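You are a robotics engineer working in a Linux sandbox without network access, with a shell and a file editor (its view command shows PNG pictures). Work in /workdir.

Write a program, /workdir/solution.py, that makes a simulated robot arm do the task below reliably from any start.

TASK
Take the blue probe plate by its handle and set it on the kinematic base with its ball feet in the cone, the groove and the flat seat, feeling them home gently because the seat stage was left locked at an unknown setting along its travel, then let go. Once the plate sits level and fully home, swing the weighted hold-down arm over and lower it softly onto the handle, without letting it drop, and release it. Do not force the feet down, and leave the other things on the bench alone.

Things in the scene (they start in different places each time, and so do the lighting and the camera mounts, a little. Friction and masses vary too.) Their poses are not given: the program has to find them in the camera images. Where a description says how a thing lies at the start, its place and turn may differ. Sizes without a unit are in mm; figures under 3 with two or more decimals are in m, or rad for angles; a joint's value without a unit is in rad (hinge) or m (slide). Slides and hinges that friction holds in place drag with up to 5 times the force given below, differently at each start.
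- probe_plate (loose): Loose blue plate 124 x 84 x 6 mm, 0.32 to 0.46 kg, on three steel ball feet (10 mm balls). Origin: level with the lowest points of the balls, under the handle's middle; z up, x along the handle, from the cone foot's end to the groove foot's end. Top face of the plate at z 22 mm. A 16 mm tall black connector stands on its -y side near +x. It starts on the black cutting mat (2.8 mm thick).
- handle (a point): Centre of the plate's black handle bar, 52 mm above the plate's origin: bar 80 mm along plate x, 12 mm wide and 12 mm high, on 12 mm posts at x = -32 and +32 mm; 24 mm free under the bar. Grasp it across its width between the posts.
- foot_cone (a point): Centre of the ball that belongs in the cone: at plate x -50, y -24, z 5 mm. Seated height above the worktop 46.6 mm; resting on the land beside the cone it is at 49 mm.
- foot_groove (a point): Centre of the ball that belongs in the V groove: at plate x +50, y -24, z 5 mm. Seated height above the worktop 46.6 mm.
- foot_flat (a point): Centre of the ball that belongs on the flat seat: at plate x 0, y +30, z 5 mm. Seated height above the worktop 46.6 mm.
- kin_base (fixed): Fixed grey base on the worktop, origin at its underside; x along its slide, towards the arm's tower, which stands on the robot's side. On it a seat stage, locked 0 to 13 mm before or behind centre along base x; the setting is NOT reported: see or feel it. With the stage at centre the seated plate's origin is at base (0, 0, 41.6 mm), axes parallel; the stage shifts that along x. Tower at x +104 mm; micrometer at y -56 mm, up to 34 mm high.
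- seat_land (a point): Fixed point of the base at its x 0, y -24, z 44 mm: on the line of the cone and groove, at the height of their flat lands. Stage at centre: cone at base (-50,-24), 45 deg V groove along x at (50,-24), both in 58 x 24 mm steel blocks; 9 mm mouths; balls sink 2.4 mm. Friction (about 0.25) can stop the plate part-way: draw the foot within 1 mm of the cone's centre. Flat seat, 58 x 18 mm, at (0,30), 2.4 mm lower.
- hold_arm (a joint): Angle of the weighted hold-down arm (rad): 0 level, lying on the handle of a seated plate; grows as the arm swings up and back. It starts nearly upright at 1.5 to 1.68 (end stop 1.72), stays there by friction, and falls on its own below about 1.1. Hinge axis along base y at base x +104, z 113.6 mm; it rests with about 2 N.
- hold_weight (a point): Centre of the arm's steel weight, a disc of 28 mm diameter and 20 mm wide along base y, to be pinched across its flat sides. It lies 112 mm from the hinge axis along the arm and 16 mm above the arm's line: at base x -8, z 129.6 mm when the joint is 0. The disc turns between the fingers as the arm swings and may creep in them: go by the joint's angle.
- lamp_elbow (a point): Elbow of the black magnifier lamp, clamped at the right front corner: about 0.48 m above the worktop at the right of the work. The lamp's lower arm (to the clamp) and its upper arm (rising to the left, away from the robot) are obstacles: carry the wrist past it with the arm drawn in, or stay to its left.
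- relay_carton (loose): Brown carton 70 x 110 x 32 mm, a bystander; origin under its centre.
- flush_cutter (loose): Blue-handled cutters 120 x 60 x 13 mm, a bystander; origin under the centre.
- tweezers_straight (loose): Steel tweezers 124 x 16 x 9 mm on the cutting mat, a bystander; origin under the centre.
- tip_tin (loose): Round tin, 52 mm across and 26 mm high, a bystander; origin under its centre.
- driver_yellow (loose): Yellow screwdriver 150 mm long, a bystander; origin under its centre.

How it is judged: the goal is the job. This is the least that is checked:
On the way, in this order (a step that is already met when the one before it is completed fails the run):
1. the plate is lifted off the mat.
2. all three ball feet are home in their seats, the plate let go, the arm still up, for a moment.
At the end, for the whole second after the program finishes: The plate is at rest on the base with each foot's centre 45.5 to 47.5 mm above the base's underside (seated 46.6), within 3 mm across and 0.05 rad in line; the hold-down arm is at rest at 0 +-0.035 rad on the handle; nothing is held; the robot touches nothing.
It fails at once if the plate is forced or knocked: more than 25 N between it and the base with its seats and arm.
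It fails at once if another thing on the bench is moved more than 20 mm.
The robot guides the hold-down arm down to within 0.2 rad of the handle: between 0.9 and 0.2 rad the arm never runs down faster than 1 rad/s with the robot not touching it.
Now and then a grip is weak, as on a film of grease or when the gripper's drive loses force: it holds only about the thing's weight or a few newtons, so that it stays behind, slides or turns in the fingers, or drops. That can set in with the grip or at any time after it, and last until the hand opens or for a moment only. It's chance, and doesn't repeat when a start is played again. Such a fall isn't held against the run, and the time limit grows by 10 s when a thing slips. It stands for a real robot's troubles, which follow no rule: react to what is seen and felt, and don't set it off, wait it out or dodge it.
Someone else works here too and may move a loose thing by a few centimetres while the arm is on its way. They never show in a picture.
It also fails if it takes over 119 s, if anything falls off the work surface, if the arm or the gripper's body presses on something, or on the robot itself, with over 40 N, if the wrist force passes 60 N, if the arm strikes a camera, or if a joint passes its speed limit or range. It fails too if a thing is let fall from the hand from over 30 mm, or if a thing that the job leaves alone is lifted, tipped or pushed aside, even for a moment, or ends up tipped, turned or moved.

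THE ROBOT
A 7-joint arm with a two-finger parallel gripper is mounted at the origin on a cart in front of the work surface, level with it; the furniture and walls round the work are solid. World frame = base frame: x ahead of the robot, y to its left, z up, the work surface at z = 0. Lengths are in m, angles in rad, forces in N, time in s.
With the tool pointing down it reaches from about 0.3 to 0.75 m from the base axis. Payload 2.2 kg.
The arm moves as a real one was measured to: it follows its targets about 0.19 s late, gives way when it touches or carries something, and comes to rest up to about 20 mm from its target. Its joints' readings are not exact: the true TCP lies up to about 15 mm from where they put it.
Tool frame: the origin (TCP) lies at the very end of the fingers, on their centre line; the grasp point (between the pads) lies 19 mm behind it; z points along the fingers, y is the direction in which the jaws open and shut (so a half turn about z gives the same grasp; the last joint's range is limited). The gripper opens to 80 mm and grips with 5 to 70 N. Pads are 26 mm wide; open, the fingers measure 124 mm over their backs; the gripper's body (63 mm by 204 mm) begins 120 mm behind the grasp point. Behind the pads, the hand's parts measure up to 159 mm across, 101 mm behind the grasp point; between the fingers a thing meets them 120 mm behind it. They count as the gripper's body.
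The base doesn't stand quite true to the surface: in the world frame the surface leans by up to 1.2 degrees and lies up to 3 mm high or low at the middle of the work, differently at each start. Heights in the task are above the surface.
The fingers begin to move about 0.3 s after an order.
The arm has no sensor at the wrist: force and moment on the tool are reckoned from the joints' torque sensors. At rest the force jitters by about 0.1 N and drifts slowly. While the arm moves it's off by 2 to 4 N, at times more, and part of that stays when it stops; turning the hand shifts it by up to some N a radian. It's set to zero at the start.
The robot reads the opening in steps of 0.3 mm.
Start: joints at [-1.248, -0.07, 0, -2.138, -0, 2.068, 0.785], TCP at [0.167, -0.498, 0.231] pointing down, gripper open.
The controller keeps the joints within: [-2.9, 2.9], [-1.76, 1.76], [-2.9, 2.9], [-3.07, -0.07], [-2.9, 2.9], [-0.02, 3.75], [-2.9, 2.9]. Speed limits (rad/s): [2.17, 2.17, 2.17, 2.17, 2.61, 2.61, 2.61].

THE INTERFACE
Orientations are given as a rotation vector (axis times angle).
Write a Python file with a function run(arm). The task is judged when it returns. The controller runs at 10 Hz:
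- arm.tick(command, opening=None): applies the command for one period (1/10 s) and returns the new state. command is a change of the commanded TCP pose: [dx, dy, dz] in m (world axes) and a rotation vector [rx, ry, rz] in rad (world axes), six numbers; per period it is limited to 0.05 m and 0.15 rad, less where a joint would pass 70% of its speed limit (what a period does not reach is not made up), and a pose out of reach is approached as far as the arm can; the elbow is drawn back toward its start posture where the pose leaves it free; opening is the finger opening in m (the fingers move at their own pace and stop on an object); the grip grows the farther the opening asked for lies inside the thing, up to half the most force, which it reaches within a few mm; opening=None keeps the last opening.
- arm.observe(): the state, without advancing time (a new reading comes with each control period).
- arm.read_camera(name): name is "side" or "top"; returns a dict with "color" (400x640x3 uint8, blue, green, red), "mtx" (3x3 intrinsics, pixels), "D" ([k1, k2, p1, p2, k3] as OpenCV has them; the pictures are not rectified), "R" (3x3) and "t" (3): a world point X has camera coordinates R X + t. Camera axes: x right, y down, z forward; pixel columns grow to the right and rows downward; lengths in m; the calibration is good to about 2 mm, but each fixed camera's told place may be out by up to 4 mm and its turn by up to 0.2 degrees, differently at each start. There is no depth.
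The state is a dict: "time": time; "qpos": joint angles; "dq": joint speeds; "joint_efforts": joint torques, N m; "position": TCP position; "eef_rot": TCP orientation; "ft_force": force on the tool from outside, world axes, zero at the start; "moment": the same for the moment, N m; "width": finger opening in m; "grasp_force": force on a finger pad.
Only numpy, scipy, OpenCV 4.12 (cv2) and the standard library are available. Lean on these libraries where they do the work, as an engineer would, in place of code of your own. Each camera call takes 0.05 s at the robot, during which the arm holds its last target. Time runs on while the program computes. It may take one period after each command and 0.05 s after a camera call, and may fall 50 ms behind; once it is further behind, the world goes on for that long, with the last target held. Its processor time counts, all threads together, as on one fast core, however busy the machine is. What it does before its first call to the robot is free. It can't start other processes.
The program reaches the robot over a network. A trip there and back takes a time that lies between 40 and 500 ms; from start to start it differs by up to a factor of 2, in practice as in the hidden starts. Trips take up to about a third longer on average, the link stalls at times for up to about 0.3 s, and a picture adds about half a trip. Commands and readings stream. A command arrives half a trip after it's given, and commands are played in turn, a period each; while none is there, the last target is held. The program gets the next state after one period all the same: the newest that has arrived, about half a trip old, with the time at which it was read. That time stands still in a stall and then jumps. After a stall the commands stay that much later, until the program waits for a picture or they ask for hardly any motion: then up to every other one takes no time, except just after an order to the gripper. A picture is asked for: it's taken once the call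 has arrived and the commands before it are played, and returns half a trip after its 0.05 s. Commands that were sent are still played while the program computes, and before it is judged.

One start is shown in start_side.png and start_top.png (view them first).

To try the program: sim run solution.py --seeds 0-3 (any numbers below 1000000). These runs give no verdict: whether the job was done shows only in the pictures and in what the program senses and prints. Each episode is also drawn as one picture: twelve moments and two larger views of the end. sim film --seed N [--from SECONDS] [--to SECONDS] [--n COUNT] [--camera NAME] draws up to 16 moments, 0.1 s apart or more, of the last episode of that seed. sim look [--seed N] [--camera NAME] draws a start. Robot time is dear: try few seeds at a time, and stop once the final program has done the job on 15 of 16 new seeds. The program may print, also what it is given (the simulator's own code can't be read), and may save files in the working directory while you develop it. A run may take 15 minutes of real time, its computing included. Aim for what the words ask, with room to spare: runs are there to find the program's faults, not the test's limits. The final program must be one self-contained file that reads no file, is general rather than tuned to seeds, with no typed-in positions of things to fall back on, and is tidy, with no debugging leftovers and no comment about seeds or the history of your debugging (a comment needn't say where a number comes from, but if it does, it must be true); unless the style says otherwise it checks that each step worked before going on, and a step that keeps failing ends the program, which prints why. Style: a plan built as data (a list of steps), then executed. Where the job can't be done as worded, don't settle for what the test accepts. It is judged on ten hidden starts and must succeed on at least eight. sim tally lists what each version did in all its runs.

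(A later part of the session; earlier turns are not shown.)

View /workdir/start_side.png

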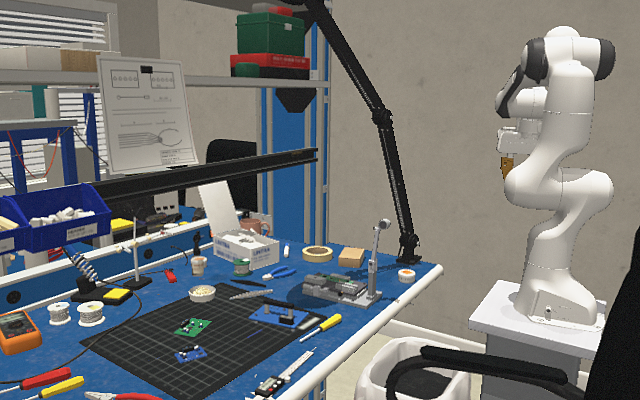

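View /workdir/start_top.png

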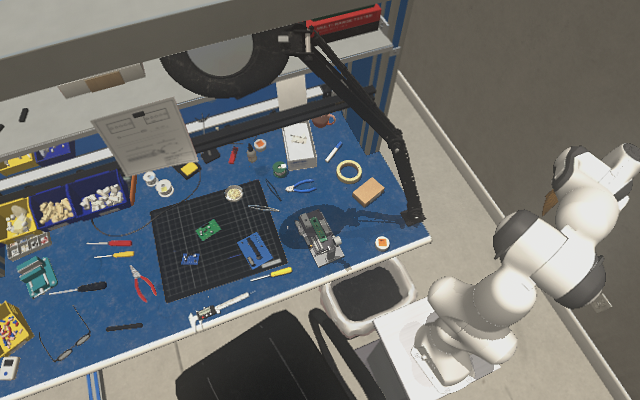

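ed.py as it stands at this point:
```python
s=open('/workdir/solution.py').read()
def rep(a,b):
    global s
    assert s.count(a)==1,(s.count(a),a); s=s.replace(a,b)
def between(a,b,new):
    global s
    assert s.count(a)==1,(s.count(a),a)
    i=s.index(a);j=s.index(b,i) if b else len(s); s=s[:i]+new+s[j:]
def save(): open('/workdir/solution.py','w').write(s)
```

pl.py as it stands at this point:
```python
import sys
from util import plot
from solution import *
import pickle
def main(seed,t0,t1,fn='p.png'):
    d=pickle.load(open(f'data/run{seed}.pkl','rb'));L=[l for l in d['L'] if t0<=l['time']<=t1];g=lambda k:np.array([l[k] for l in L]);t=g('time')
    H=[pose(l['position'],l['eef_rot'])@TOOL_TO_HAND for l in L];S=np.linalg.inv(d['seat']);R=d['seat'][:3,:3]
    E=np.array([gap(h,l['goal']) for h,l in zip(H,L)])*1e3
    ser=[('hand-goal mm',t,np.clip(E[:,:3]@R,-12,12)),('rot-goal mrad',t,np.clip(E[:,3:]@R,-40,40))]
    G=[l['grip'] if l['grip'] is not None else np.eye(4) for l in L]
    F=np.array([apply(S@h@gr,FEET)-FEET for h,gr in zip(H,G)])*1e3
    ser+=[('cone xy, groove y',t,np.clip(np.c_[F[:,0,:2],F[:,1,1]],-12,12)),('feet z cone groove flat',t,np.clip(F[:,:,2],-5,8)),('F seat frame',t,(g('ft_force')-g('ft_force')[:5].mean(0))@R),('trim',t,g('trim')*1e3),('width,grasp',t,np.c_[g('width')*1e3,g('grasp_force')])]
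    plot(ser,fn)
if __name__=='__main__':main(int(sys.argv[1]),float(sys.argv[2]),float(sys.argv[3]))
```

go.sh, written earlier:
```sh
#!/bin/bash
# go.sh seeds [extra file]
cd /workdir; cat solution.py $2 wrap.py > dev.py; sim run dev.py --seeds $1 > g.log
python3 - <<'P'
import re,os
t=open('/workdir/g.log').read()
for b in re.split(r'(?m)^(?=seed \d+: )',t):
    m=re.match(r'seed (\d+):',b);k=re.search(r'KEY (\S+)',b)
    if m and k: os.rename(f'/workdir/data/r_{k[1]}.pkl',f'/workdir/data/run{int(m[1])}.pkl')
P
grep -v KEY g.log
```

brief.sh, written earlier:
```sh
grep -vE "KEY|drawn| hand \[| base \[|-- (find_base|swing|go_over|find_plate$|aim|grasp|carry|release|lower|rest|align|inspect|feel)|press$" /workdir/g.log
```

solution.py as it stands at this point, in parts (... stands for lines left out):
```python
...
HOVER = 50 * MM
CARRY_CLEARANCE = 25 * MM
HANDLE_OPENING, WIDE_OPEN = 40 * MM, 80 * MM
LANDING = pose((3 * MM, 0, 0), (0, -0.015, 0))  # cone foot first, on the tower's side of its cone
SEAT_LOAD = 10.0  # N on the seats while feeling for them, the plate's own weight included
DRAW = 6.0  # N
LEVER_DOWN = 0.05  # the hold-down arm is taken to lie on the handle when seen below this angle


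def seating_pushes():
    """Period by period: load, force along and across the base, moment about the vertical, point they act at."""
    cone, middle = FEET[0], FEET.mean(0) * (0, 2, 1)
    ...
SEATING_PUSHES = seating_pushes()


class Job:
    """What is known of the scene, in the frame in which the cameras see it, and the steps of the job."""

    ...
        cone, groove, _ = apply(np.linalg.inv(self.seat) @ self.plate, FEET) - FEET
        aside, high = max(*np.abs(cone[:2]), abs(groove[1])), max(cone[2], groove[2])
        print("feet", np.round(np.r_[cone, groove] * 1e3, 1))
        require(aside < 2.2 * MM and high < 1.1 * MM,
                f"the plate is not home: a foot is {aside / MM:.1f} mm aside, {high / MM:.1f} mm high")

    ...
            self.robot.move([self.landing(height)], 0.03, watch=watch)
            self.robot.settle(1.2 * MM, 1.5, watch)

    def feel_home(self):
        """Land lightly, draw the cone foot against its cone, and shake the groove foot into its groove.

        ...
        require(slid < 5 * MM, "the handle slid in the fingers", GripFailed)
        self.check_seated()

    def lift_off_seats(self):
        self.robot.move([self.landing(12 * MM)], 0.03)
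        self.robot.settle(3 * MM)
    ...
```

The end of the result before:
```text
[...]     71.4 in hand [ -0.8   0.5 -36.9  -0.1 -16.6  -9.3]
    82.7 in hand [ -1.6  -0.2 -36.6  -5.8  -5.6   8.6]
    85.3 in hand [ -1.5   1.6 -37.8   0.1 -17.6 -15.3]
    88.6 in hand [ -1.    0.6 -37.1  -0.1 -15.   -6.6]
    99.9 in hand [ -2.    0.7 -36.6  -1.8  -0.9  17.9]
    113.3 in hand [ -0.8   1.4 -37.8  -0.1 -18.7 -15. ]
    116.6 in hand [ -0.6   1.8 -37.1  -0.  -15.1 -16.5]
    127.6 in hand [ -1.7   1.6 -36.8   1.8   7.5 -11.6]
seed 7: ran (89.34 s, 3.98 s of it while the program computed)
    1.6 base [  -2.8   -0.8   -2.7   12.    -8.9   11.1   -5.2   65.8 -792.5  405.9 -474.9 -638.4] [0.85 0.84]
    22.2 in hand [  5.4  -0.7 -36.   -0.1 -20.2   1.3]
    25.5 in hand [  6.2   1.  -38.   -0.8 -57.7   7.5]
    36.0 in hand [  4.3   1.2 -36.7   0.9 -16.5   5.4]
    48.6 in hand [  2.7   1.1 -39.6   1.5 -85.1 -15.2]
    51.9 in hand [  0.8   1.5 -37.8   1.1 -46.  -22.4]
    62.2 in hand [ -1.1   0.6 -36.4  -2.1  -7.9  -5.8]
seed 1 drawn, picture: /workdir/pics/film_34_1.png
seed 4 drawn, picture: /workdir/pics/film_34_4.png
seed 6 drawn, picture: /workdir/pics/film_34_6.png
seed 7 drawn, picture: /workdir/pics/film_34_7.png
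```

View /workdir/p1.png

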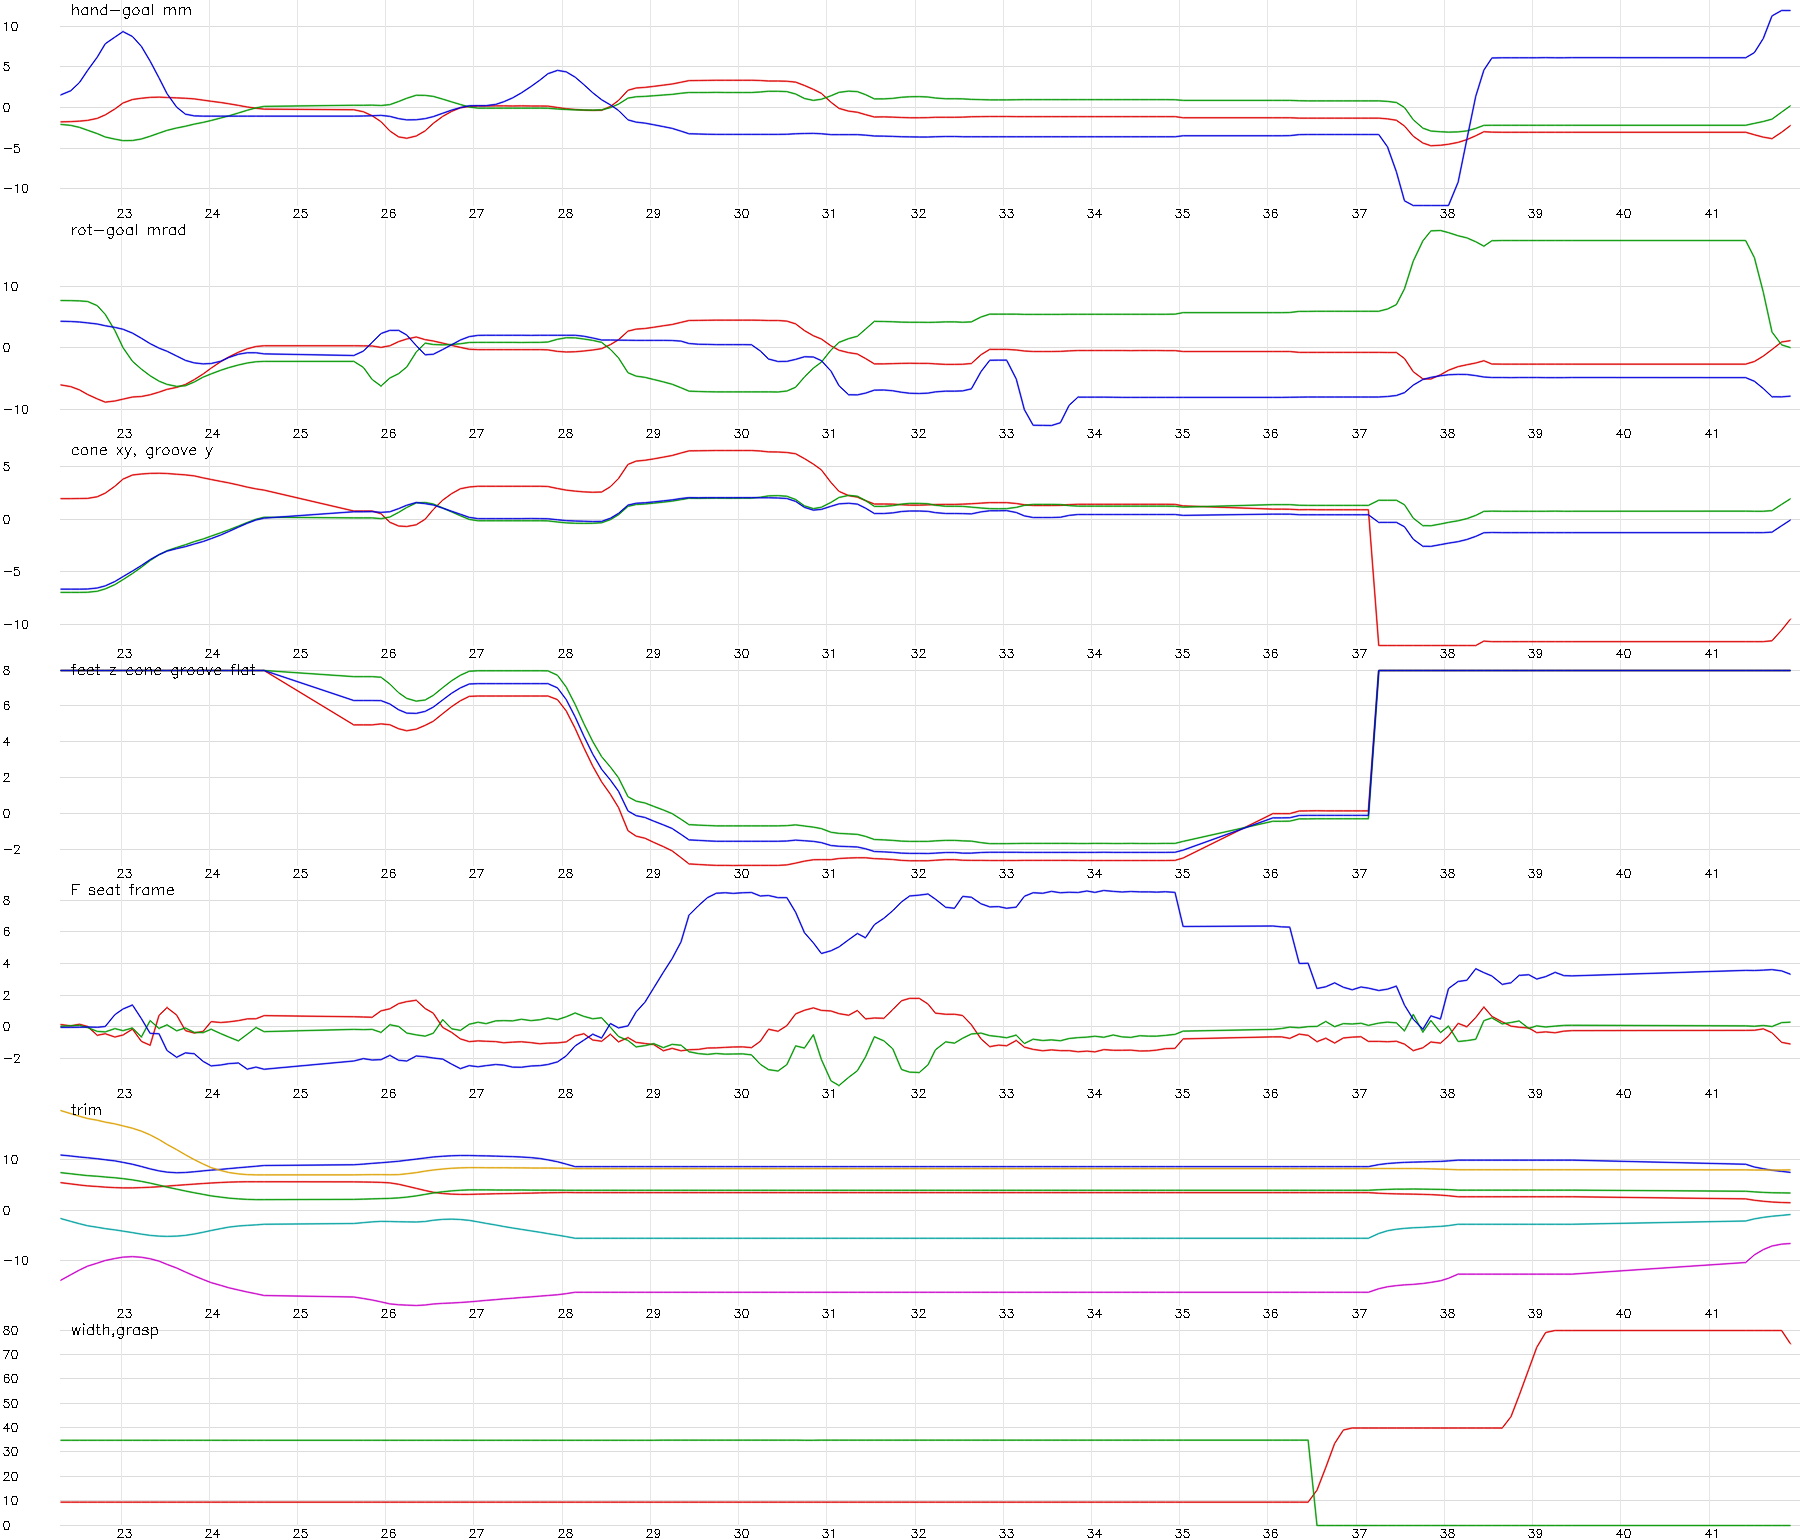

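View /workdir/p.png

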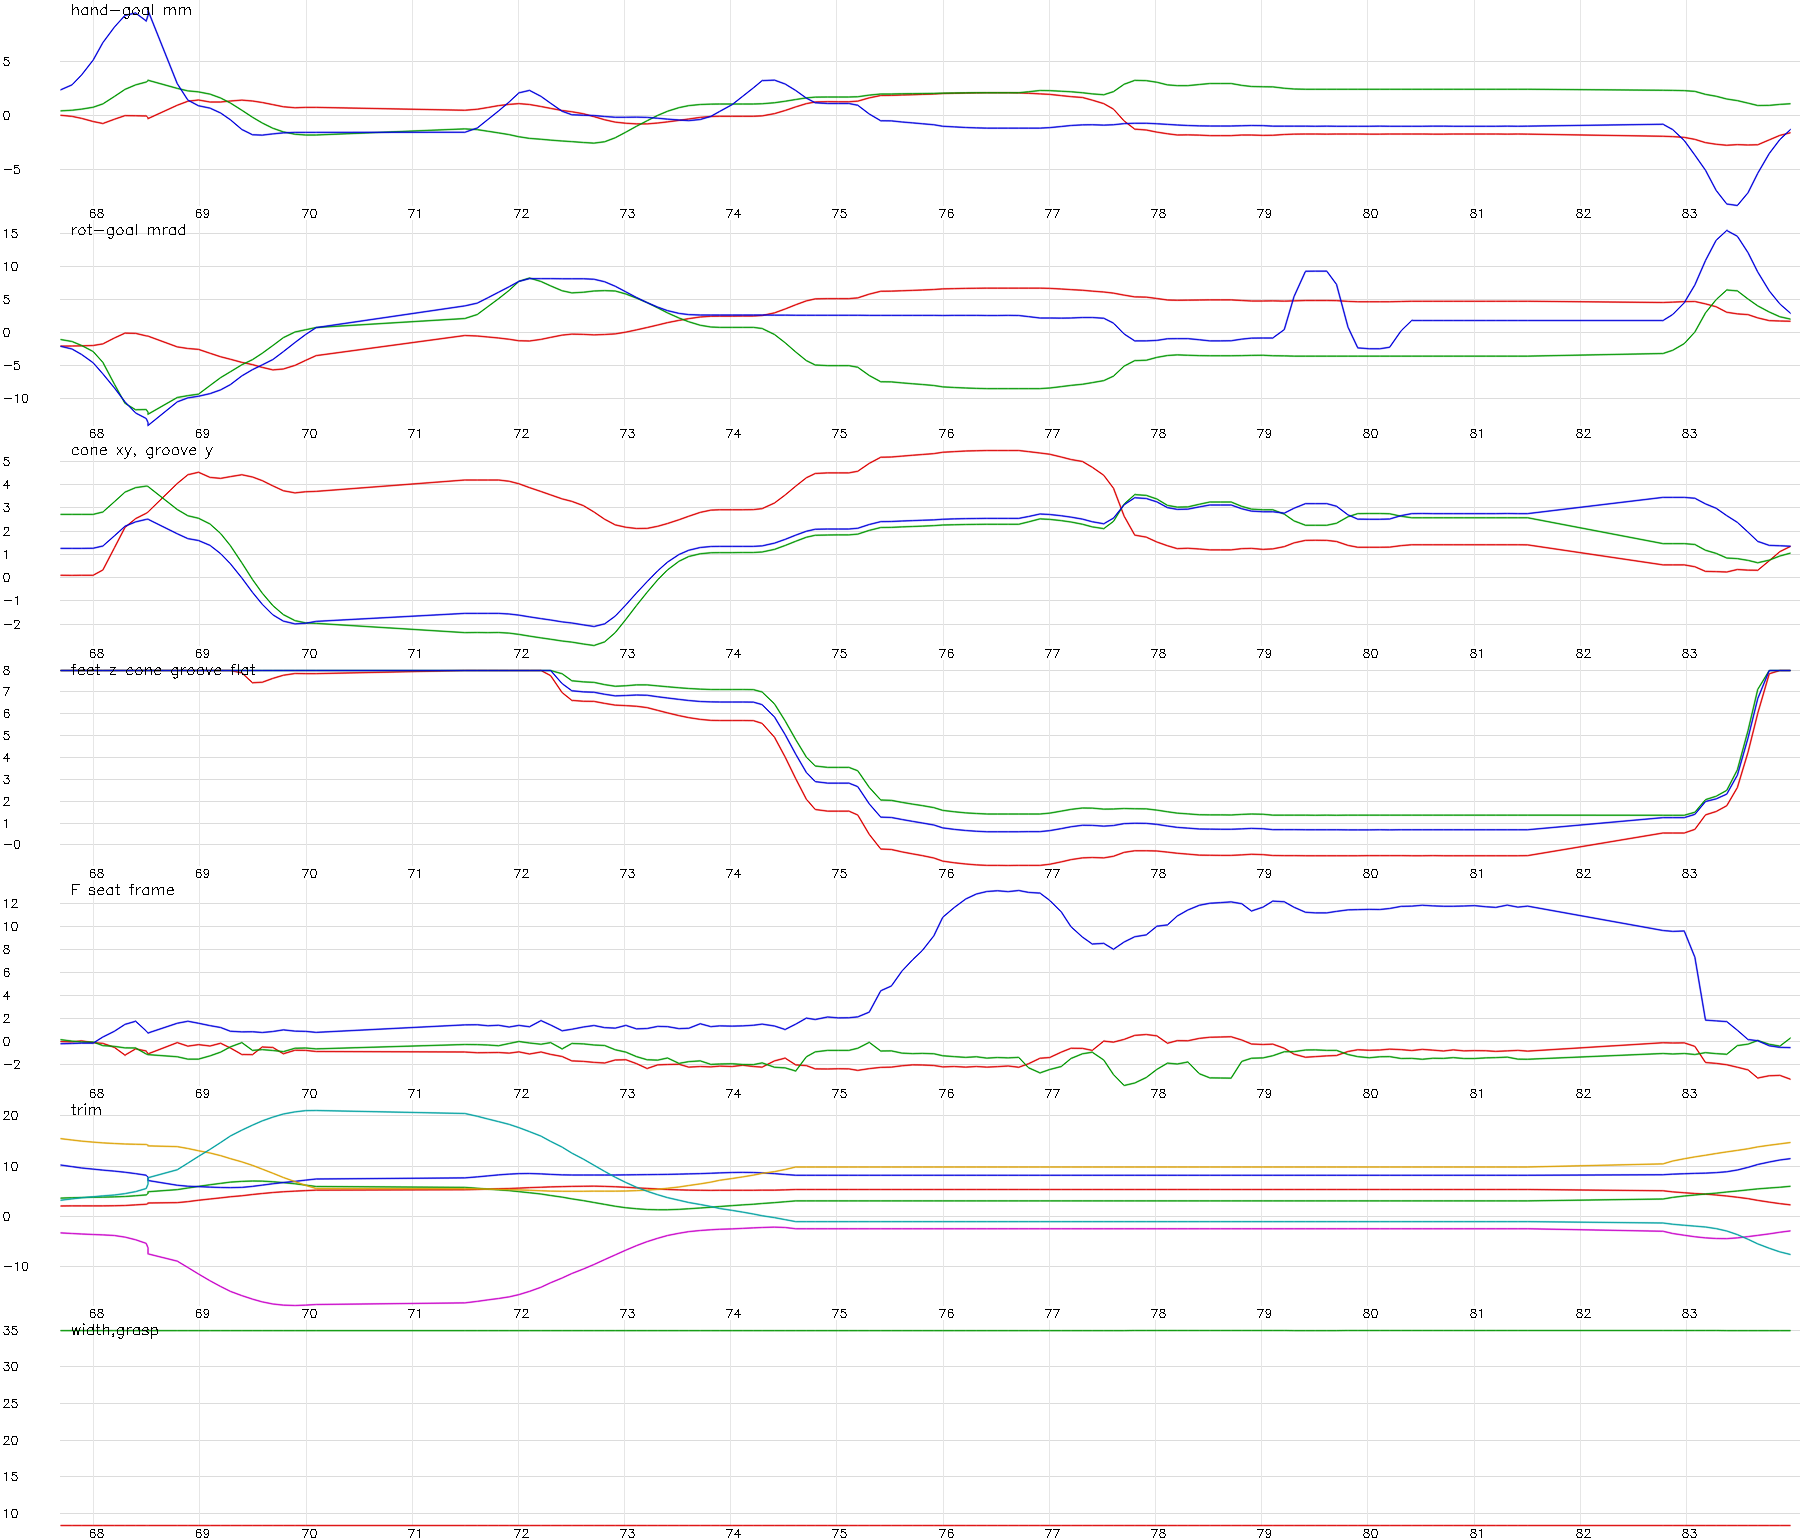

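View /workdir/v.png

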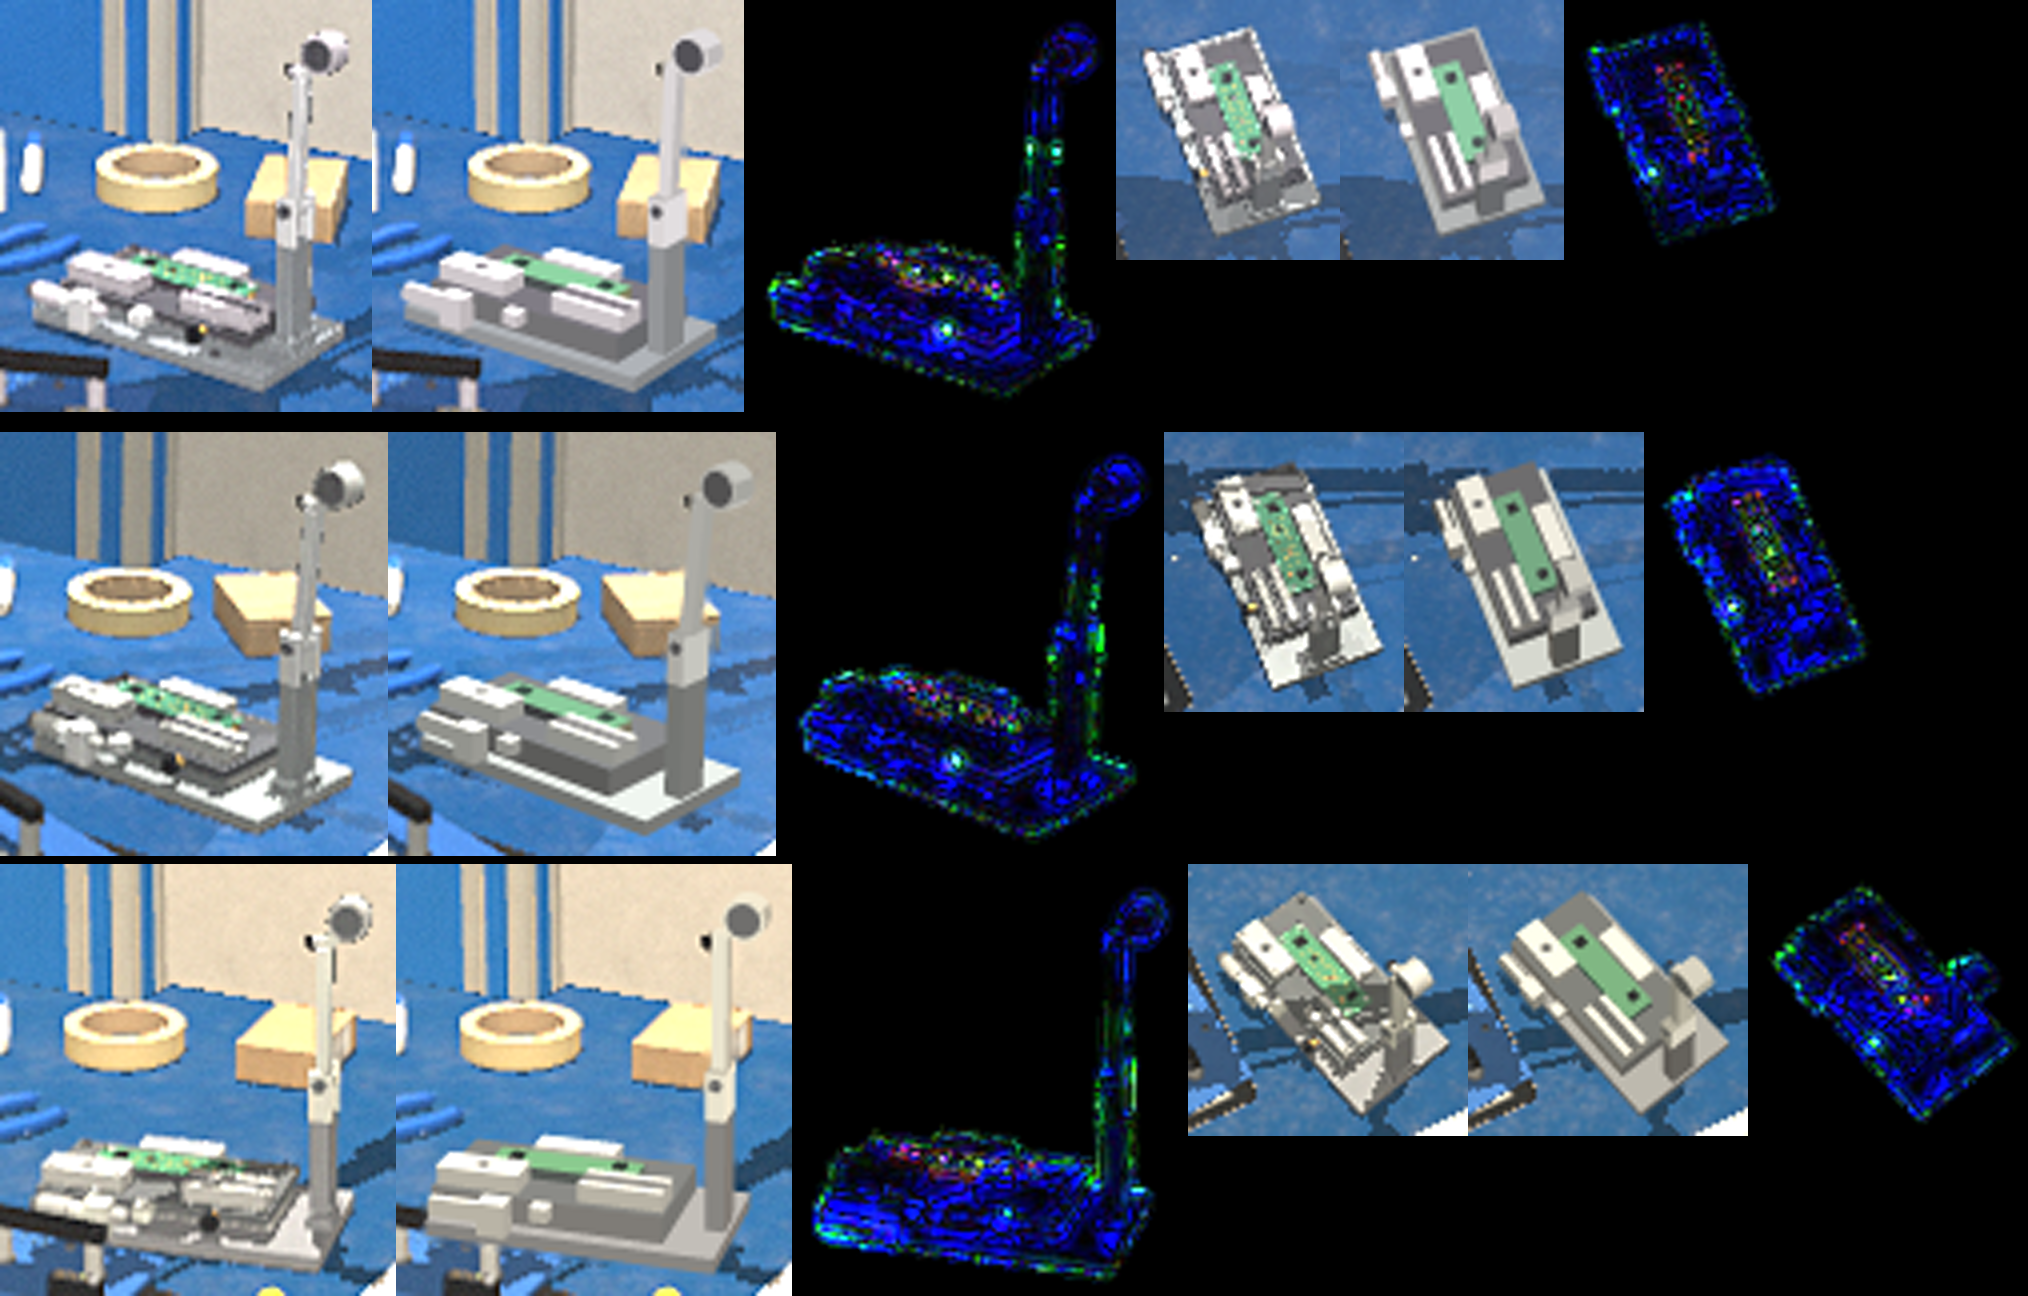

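```bash
cd /workdir; python3 - <<'E'
from ed import *
rep("pose((3 * MM, 0, 0), (0, -0.015","pose((2.5 * MM, 0, 0), (0, -0.015")
between("SEAT_LOAD = 10.0","LEVER_DOWN =","")
between("def seating_pushes","class Job:",'''# A stage of the seating. load: N on the seats, the plate's weight included; pull: N away from the tower;
# sway: N to and fro across the base; twist: N m to and fro about the vertical, dying away.
Push = namedtuple("Push", "seconds load pull sway twist")
PRESS = Push(1.3, load=10, pull=0, sway=0, twist=0)
DRAW = Push(3.5, load=10, pull=6.5, sway=4, twist=0)
SHAKE = Push(2.5, load=10, pull=2, sway=0, twist=0.9)
EASE = Push(0.6, load=6, pull=1, sway=0, twist=0)
SLIDING_PULL = 4.8  # N; the feet's friction alone stays below this under the load of the draw


''')
rep("LEVER_DOWN = 0.05  # the hold-down arm is taken to lie on the handle when seen below this angle\n\n\n","LEVER_DOWN = 0.05  # the hold-down arm is taken to lie on the handle when seen below this angle\n\n")
between("    def feel_home","    def lift_off_seats",'''    def push(self, stage, hanging, effort):
        """Regulate the load and pull on the plate, as felt against the force while it was hanging free.

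        effort is the pull and load being asked of the arm; it is updated in place. Returns the pulls felt.
        """
        robot, axes, pulls = self.robot, self.seat[:3, :3], []
        lever = axes @ (FEET[0] * (0.5, 0.5, 1) - HANDLE_GRASP[:3, 3])
        count = round(stage.seconds / PERIOD)
        for i in range(count):
            pull, _, load = (robot.force - hanging) @ axes
            self.check_handle()
            require(load < 17, "the plate is pressed too hard")
            pulls.append(pull)
            effort[:] = np.clip(effort + (0.12, 0.15) * np.array([stage.pull - pull, stage.load - load]), -2, 15)
            wave = np.sin(i * np.pi / 5)
            force = axes @ (-effort[0], stage.sway * wave, -effort[1])
            robot.lean(force, np.cross(lever, force) + axes[:, 2] * stage.twist * wave * (1 - 0.8 * i / count))
        return pulls

    def feel_home(self):
        """Land lightly, draw the cone foot until its cone stops it, and shake the groove foot into its groove.

        A draw away from the tower loads the cone foot, so that it drops in and does not climb out beyond.
        """
        hanging, effort = self.robot.force, np.array([0.0, 1.0])
        self.robot.move([self.landing(1.5 * MM)], 0.008, watch=self.watch(12, self.check_handle))
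        self.push(PRESS, hanging, effort)
        pull = np.mean(self.push(DRAW, hanging, effort)[-10:])
        print("pull", pull, effort)
        for stage in (SHAKE, EASE):
            self.push(stage, hanging, effort)
        slid = self.sight_held_plate(resting=True)
        print("slid", slid, "effort", effort)
        require(slid < 7 * MM, "the handle slid in the fingers", GripFailed)
        require(pull > SLIDING_PULL, f"the cone did not stop the foot: it slid at {pull:.1f} N")
        self.check_seated()

''')
rep("aside < 2.2 * MM and high < 1.1 * MM","aside < 2.8 * MM and high < 1.7 * MM")
save()
E
./go.sh 6-8 >/dev/null; bash brief.sh;python3 pl.py 7 25 42; mv p.png p1.png;  python3 pl.py 6 26 43
```

View /workdir/p1.png

View /workdir/p.png

```text
seed 6: ran (68.22 s, 2.86 s of it while the program computed)
  peaks (forces smoothed over 0.04 s; joint_speed as a share of its limit): {'wrist_N': 12.55, 'joint_speed': 0.51}
  printed:
    7.4 plate [  31.8 -191.3  -38.7    3.1    1.9  424.1] [0.92 0.9 ]
    13.4 plate [  31.7 -191.8  -38.8   -7.1    3.8  431.1] [0.92 0.91]
    16.9 grasp 0.00957 34.999851286411285
    23.9 plate [ 1.2  4.7 27.2  3.8 -8.4  3. ] [0.91 0.93]
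    26.8 plate [ 2.2 -0.2 10.6  1.  -8.5  5.4] [0.9  0.87]
    34.8 pull 6.88754344513374 [5.86287853 7.10557333]
    39.0 plate [ 0.1 -0.9  0.4 -0.1  7.2  8.8] [0.87 0.87]
    39.0 slid 0.0009233644915759271 effort [-0.33184271  7.50601662]
    39.0 feet [ 0.3 -1.3  0.8  0.3 -0.4  0. ]
    44.0 lever 1.616 [0.87 0.88]
    44.1 plate [ 0.1 -0.7  0.3  0.  15.5 16.7] [0.87 0.85]
    44.1 feet [ 0.6 -1.6  1.1  0.6  0.1 -0.4]
    52.1 grasp 0.01827 21.985125839710236
    58.1 lever 0.267 [0.95 0.96]
    62.4 lever -0.024 [0.77 0.93]
    66.7 lever -0.02 [0.81 0.91]
    66.8 plate [ 0.5 -0.7  0.3 -0.  12.5  8.6] [0.85 0.78]
    66.8 feet [ 0.7 -1.2  0.9  0.7 -0.3 -0.3]
    66.8 Done: the plate is seated and the hold-down arm rests on its handle.
seed 7: ran (82.0 s, 3.49 s of it while the program computed)
  peaks (forces smoothed over 0.04 s; joint_speed as a share of its limit): {'wrist_N': 13.57, 'joint_speed': 0.5}
  printed:
    6.8 plate [  35.9 -198.7  -39.4    7.1   -8.7 -193.8] [0.86 0.9 ]
    11.2 plate [  35.  -199.3  -39.3   -1.8    3.  -184.9] [0.86 0.86]
    15.8 grasp 0.00957 34.9915087223053
    22.2 plate [  2.1  -6.9  29.4 -14.8  -5.9   2.8] [0.85 0.87]
    25.7 plate [ -0.3  -0.2   7.2  -0.7 -18.1  18.8] [0.82 0.88]
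    33.3 pull 4.624491837446684 [12.22652068 13.98278541]
    37.4 plate [-14.1   3.2   0.5   1.2  11.1 -28.6] [0.85 0.88]
    37.4 slid 0.0012127365820831756 effort [10.69892934 11.99231597]
    37.4 feel_home failed: the cone did not stop the foot: it slid at 4.6 N
    37.4 -- lift_off_seats
    40.6 plate [  6.5   0.9   9.6   0.6 -98.1  -5.2] [0.71 0.88]
    43.4 plate [ 2.5  0.7 12.6  0.8 -6.4  3.4] [0.86 0.88]
    51.0 pull 6.929262667490494 [ 8.12629184 13.59733981]
    55.0 plate [-0.8  0.2  0.  -0.1  2.6  4.9] [0.91 0.86]
    55.0 slid 0.0009528577356833128 effort [0.32836891 8.50894625]
    55.0 feet [-0.7  0.   0.2 -0.7  0.5 -0.1]
    59.3 lever 1.658 [0.86 0.8 ]
    59.4 plate [-0.3 -0.5  0.3 -0.   8.4  6.7] [0.91 0.89]
    59.4 feet [-0.1 -0.8  0.7 -0.1 -0.2 -0.1]
    67.1 grasp 0.01827 22.29641854763031
    72.9 lever 0.246 [0.87 0.93]
    76.9 lever -0.009 [0.78 0.91]
    80.5 lever -0.01 [0.81 0.88]
    80.6 plate [-0.8  0.2  0.1 -0.   8.9  4.7] [0.9  0.89]
    80.6 feet [-0.7 -0.1  0.5 -0.7  0.4 -0.4]
    80.6 Done: the plate is seated and the hold-down arm rests on its handle.
seed 8: ran (93.9 s, 3.92 s of it while the program computed)
  peaks (forces smoothed over 0.04 s; joint_speed as a share of its limit): {'wrist_N': 9.3, 'joint_speed': 0.5}; upsets: ['probe_plate was moved 16 mm at 10.2 s']
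  printed:
    8.0 plate [ -42.1 -177.4  -38.8    7.1   -4.4 -448.9] [0.9  0.89]
    13.1 plate [ -53.2 -189.   -39.     1.3   -3.  -450.7] [0.85 0.88]
    16.8 grasp 0.00957 34.989385306835175
    23.7 plate [  4.4   0.5  29.2  -9.6   4.2 -20.5] [0.85 0.9 ]
    27.3 plate [ 2.2 -1.4  9.3 -0.3 -8.7 12.8] [0.82 0.88]
    35.0 pull 3.3330556080081037 [15. 15.]
    39.0 plate [-25.1   1.6   1.3   0.8  29.8 -17.2] [0.86 0.87]
    39.0 slid 0.0007002333907166555 effort [14.58394986 12.95959072]
    39.0 feel_home failed: the cone did not stop the foot: it slid at 3.3 N
    39.0 -- lift_off_seats
    42.7 plate [ 3.   0.6 12.5  0.1 -6.7 -5.5] [0.83 0.88]
    45.6 plate [ 1.7 -0.5  9.2  2.1 -0.5 18.8] [0.82 0.87]
    53.6 pull 2.02644771652241 [15.         14.77465079]
    57.6 plate [-24.1   2.9   1.5  -0.4  29.2 -44.6] [0.82 0.86]
    57.6 slid 0.0006033346941626658 effort [12.7488833  12.33517378]
    57.6 feel_home failed: the cone did not stop the foot: it slid at 2.0 N
    57.6 -- lift_off_seats
    60.9 plate [  3.2  -0.7  12.7  -3.3 -20.3   7.6] [0.8  0.88]
    62.9 plate [ 2.9 -1.2 10.9 -1.7 -6.4  9.6] [0.82 0.88]
    70.6 pull 2.296321490112137 [15. 15.]
    74.7 plate [-27.    2.6   1.2   1.4  24.6 -37.4] [0.84 0.86]
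    74.7 slid 0.0008496050018848083 effort [15.         13.07183629]
    74.7 feel_home failed: the cone did not stop the foot: it slid at 2.3 N
    74.7 -- lift_off_seats
    77.9 plate [ 1.5  0.4 13.2  1.7  0.1 16.9] [0.82 0.87]
    80.8 plate [  2.5  -0.8  10.7   1.4 -10.8   2. ] [0.82 0.87]
    88.5 pull 2.1906702892400522 [15. 15.]
    92.5 plate [-35.    2.5  -9.6   0.6  30.  -19.5] [0.84 0.91]
    92.5 slid 0.0011405720507778015 effort [15. 15.]
    92.5 feel_home failed: the cone did not stop the foot: it slid at 2.2 N
    92.5 Stopped: feel_home keeps failing.
3 run
```

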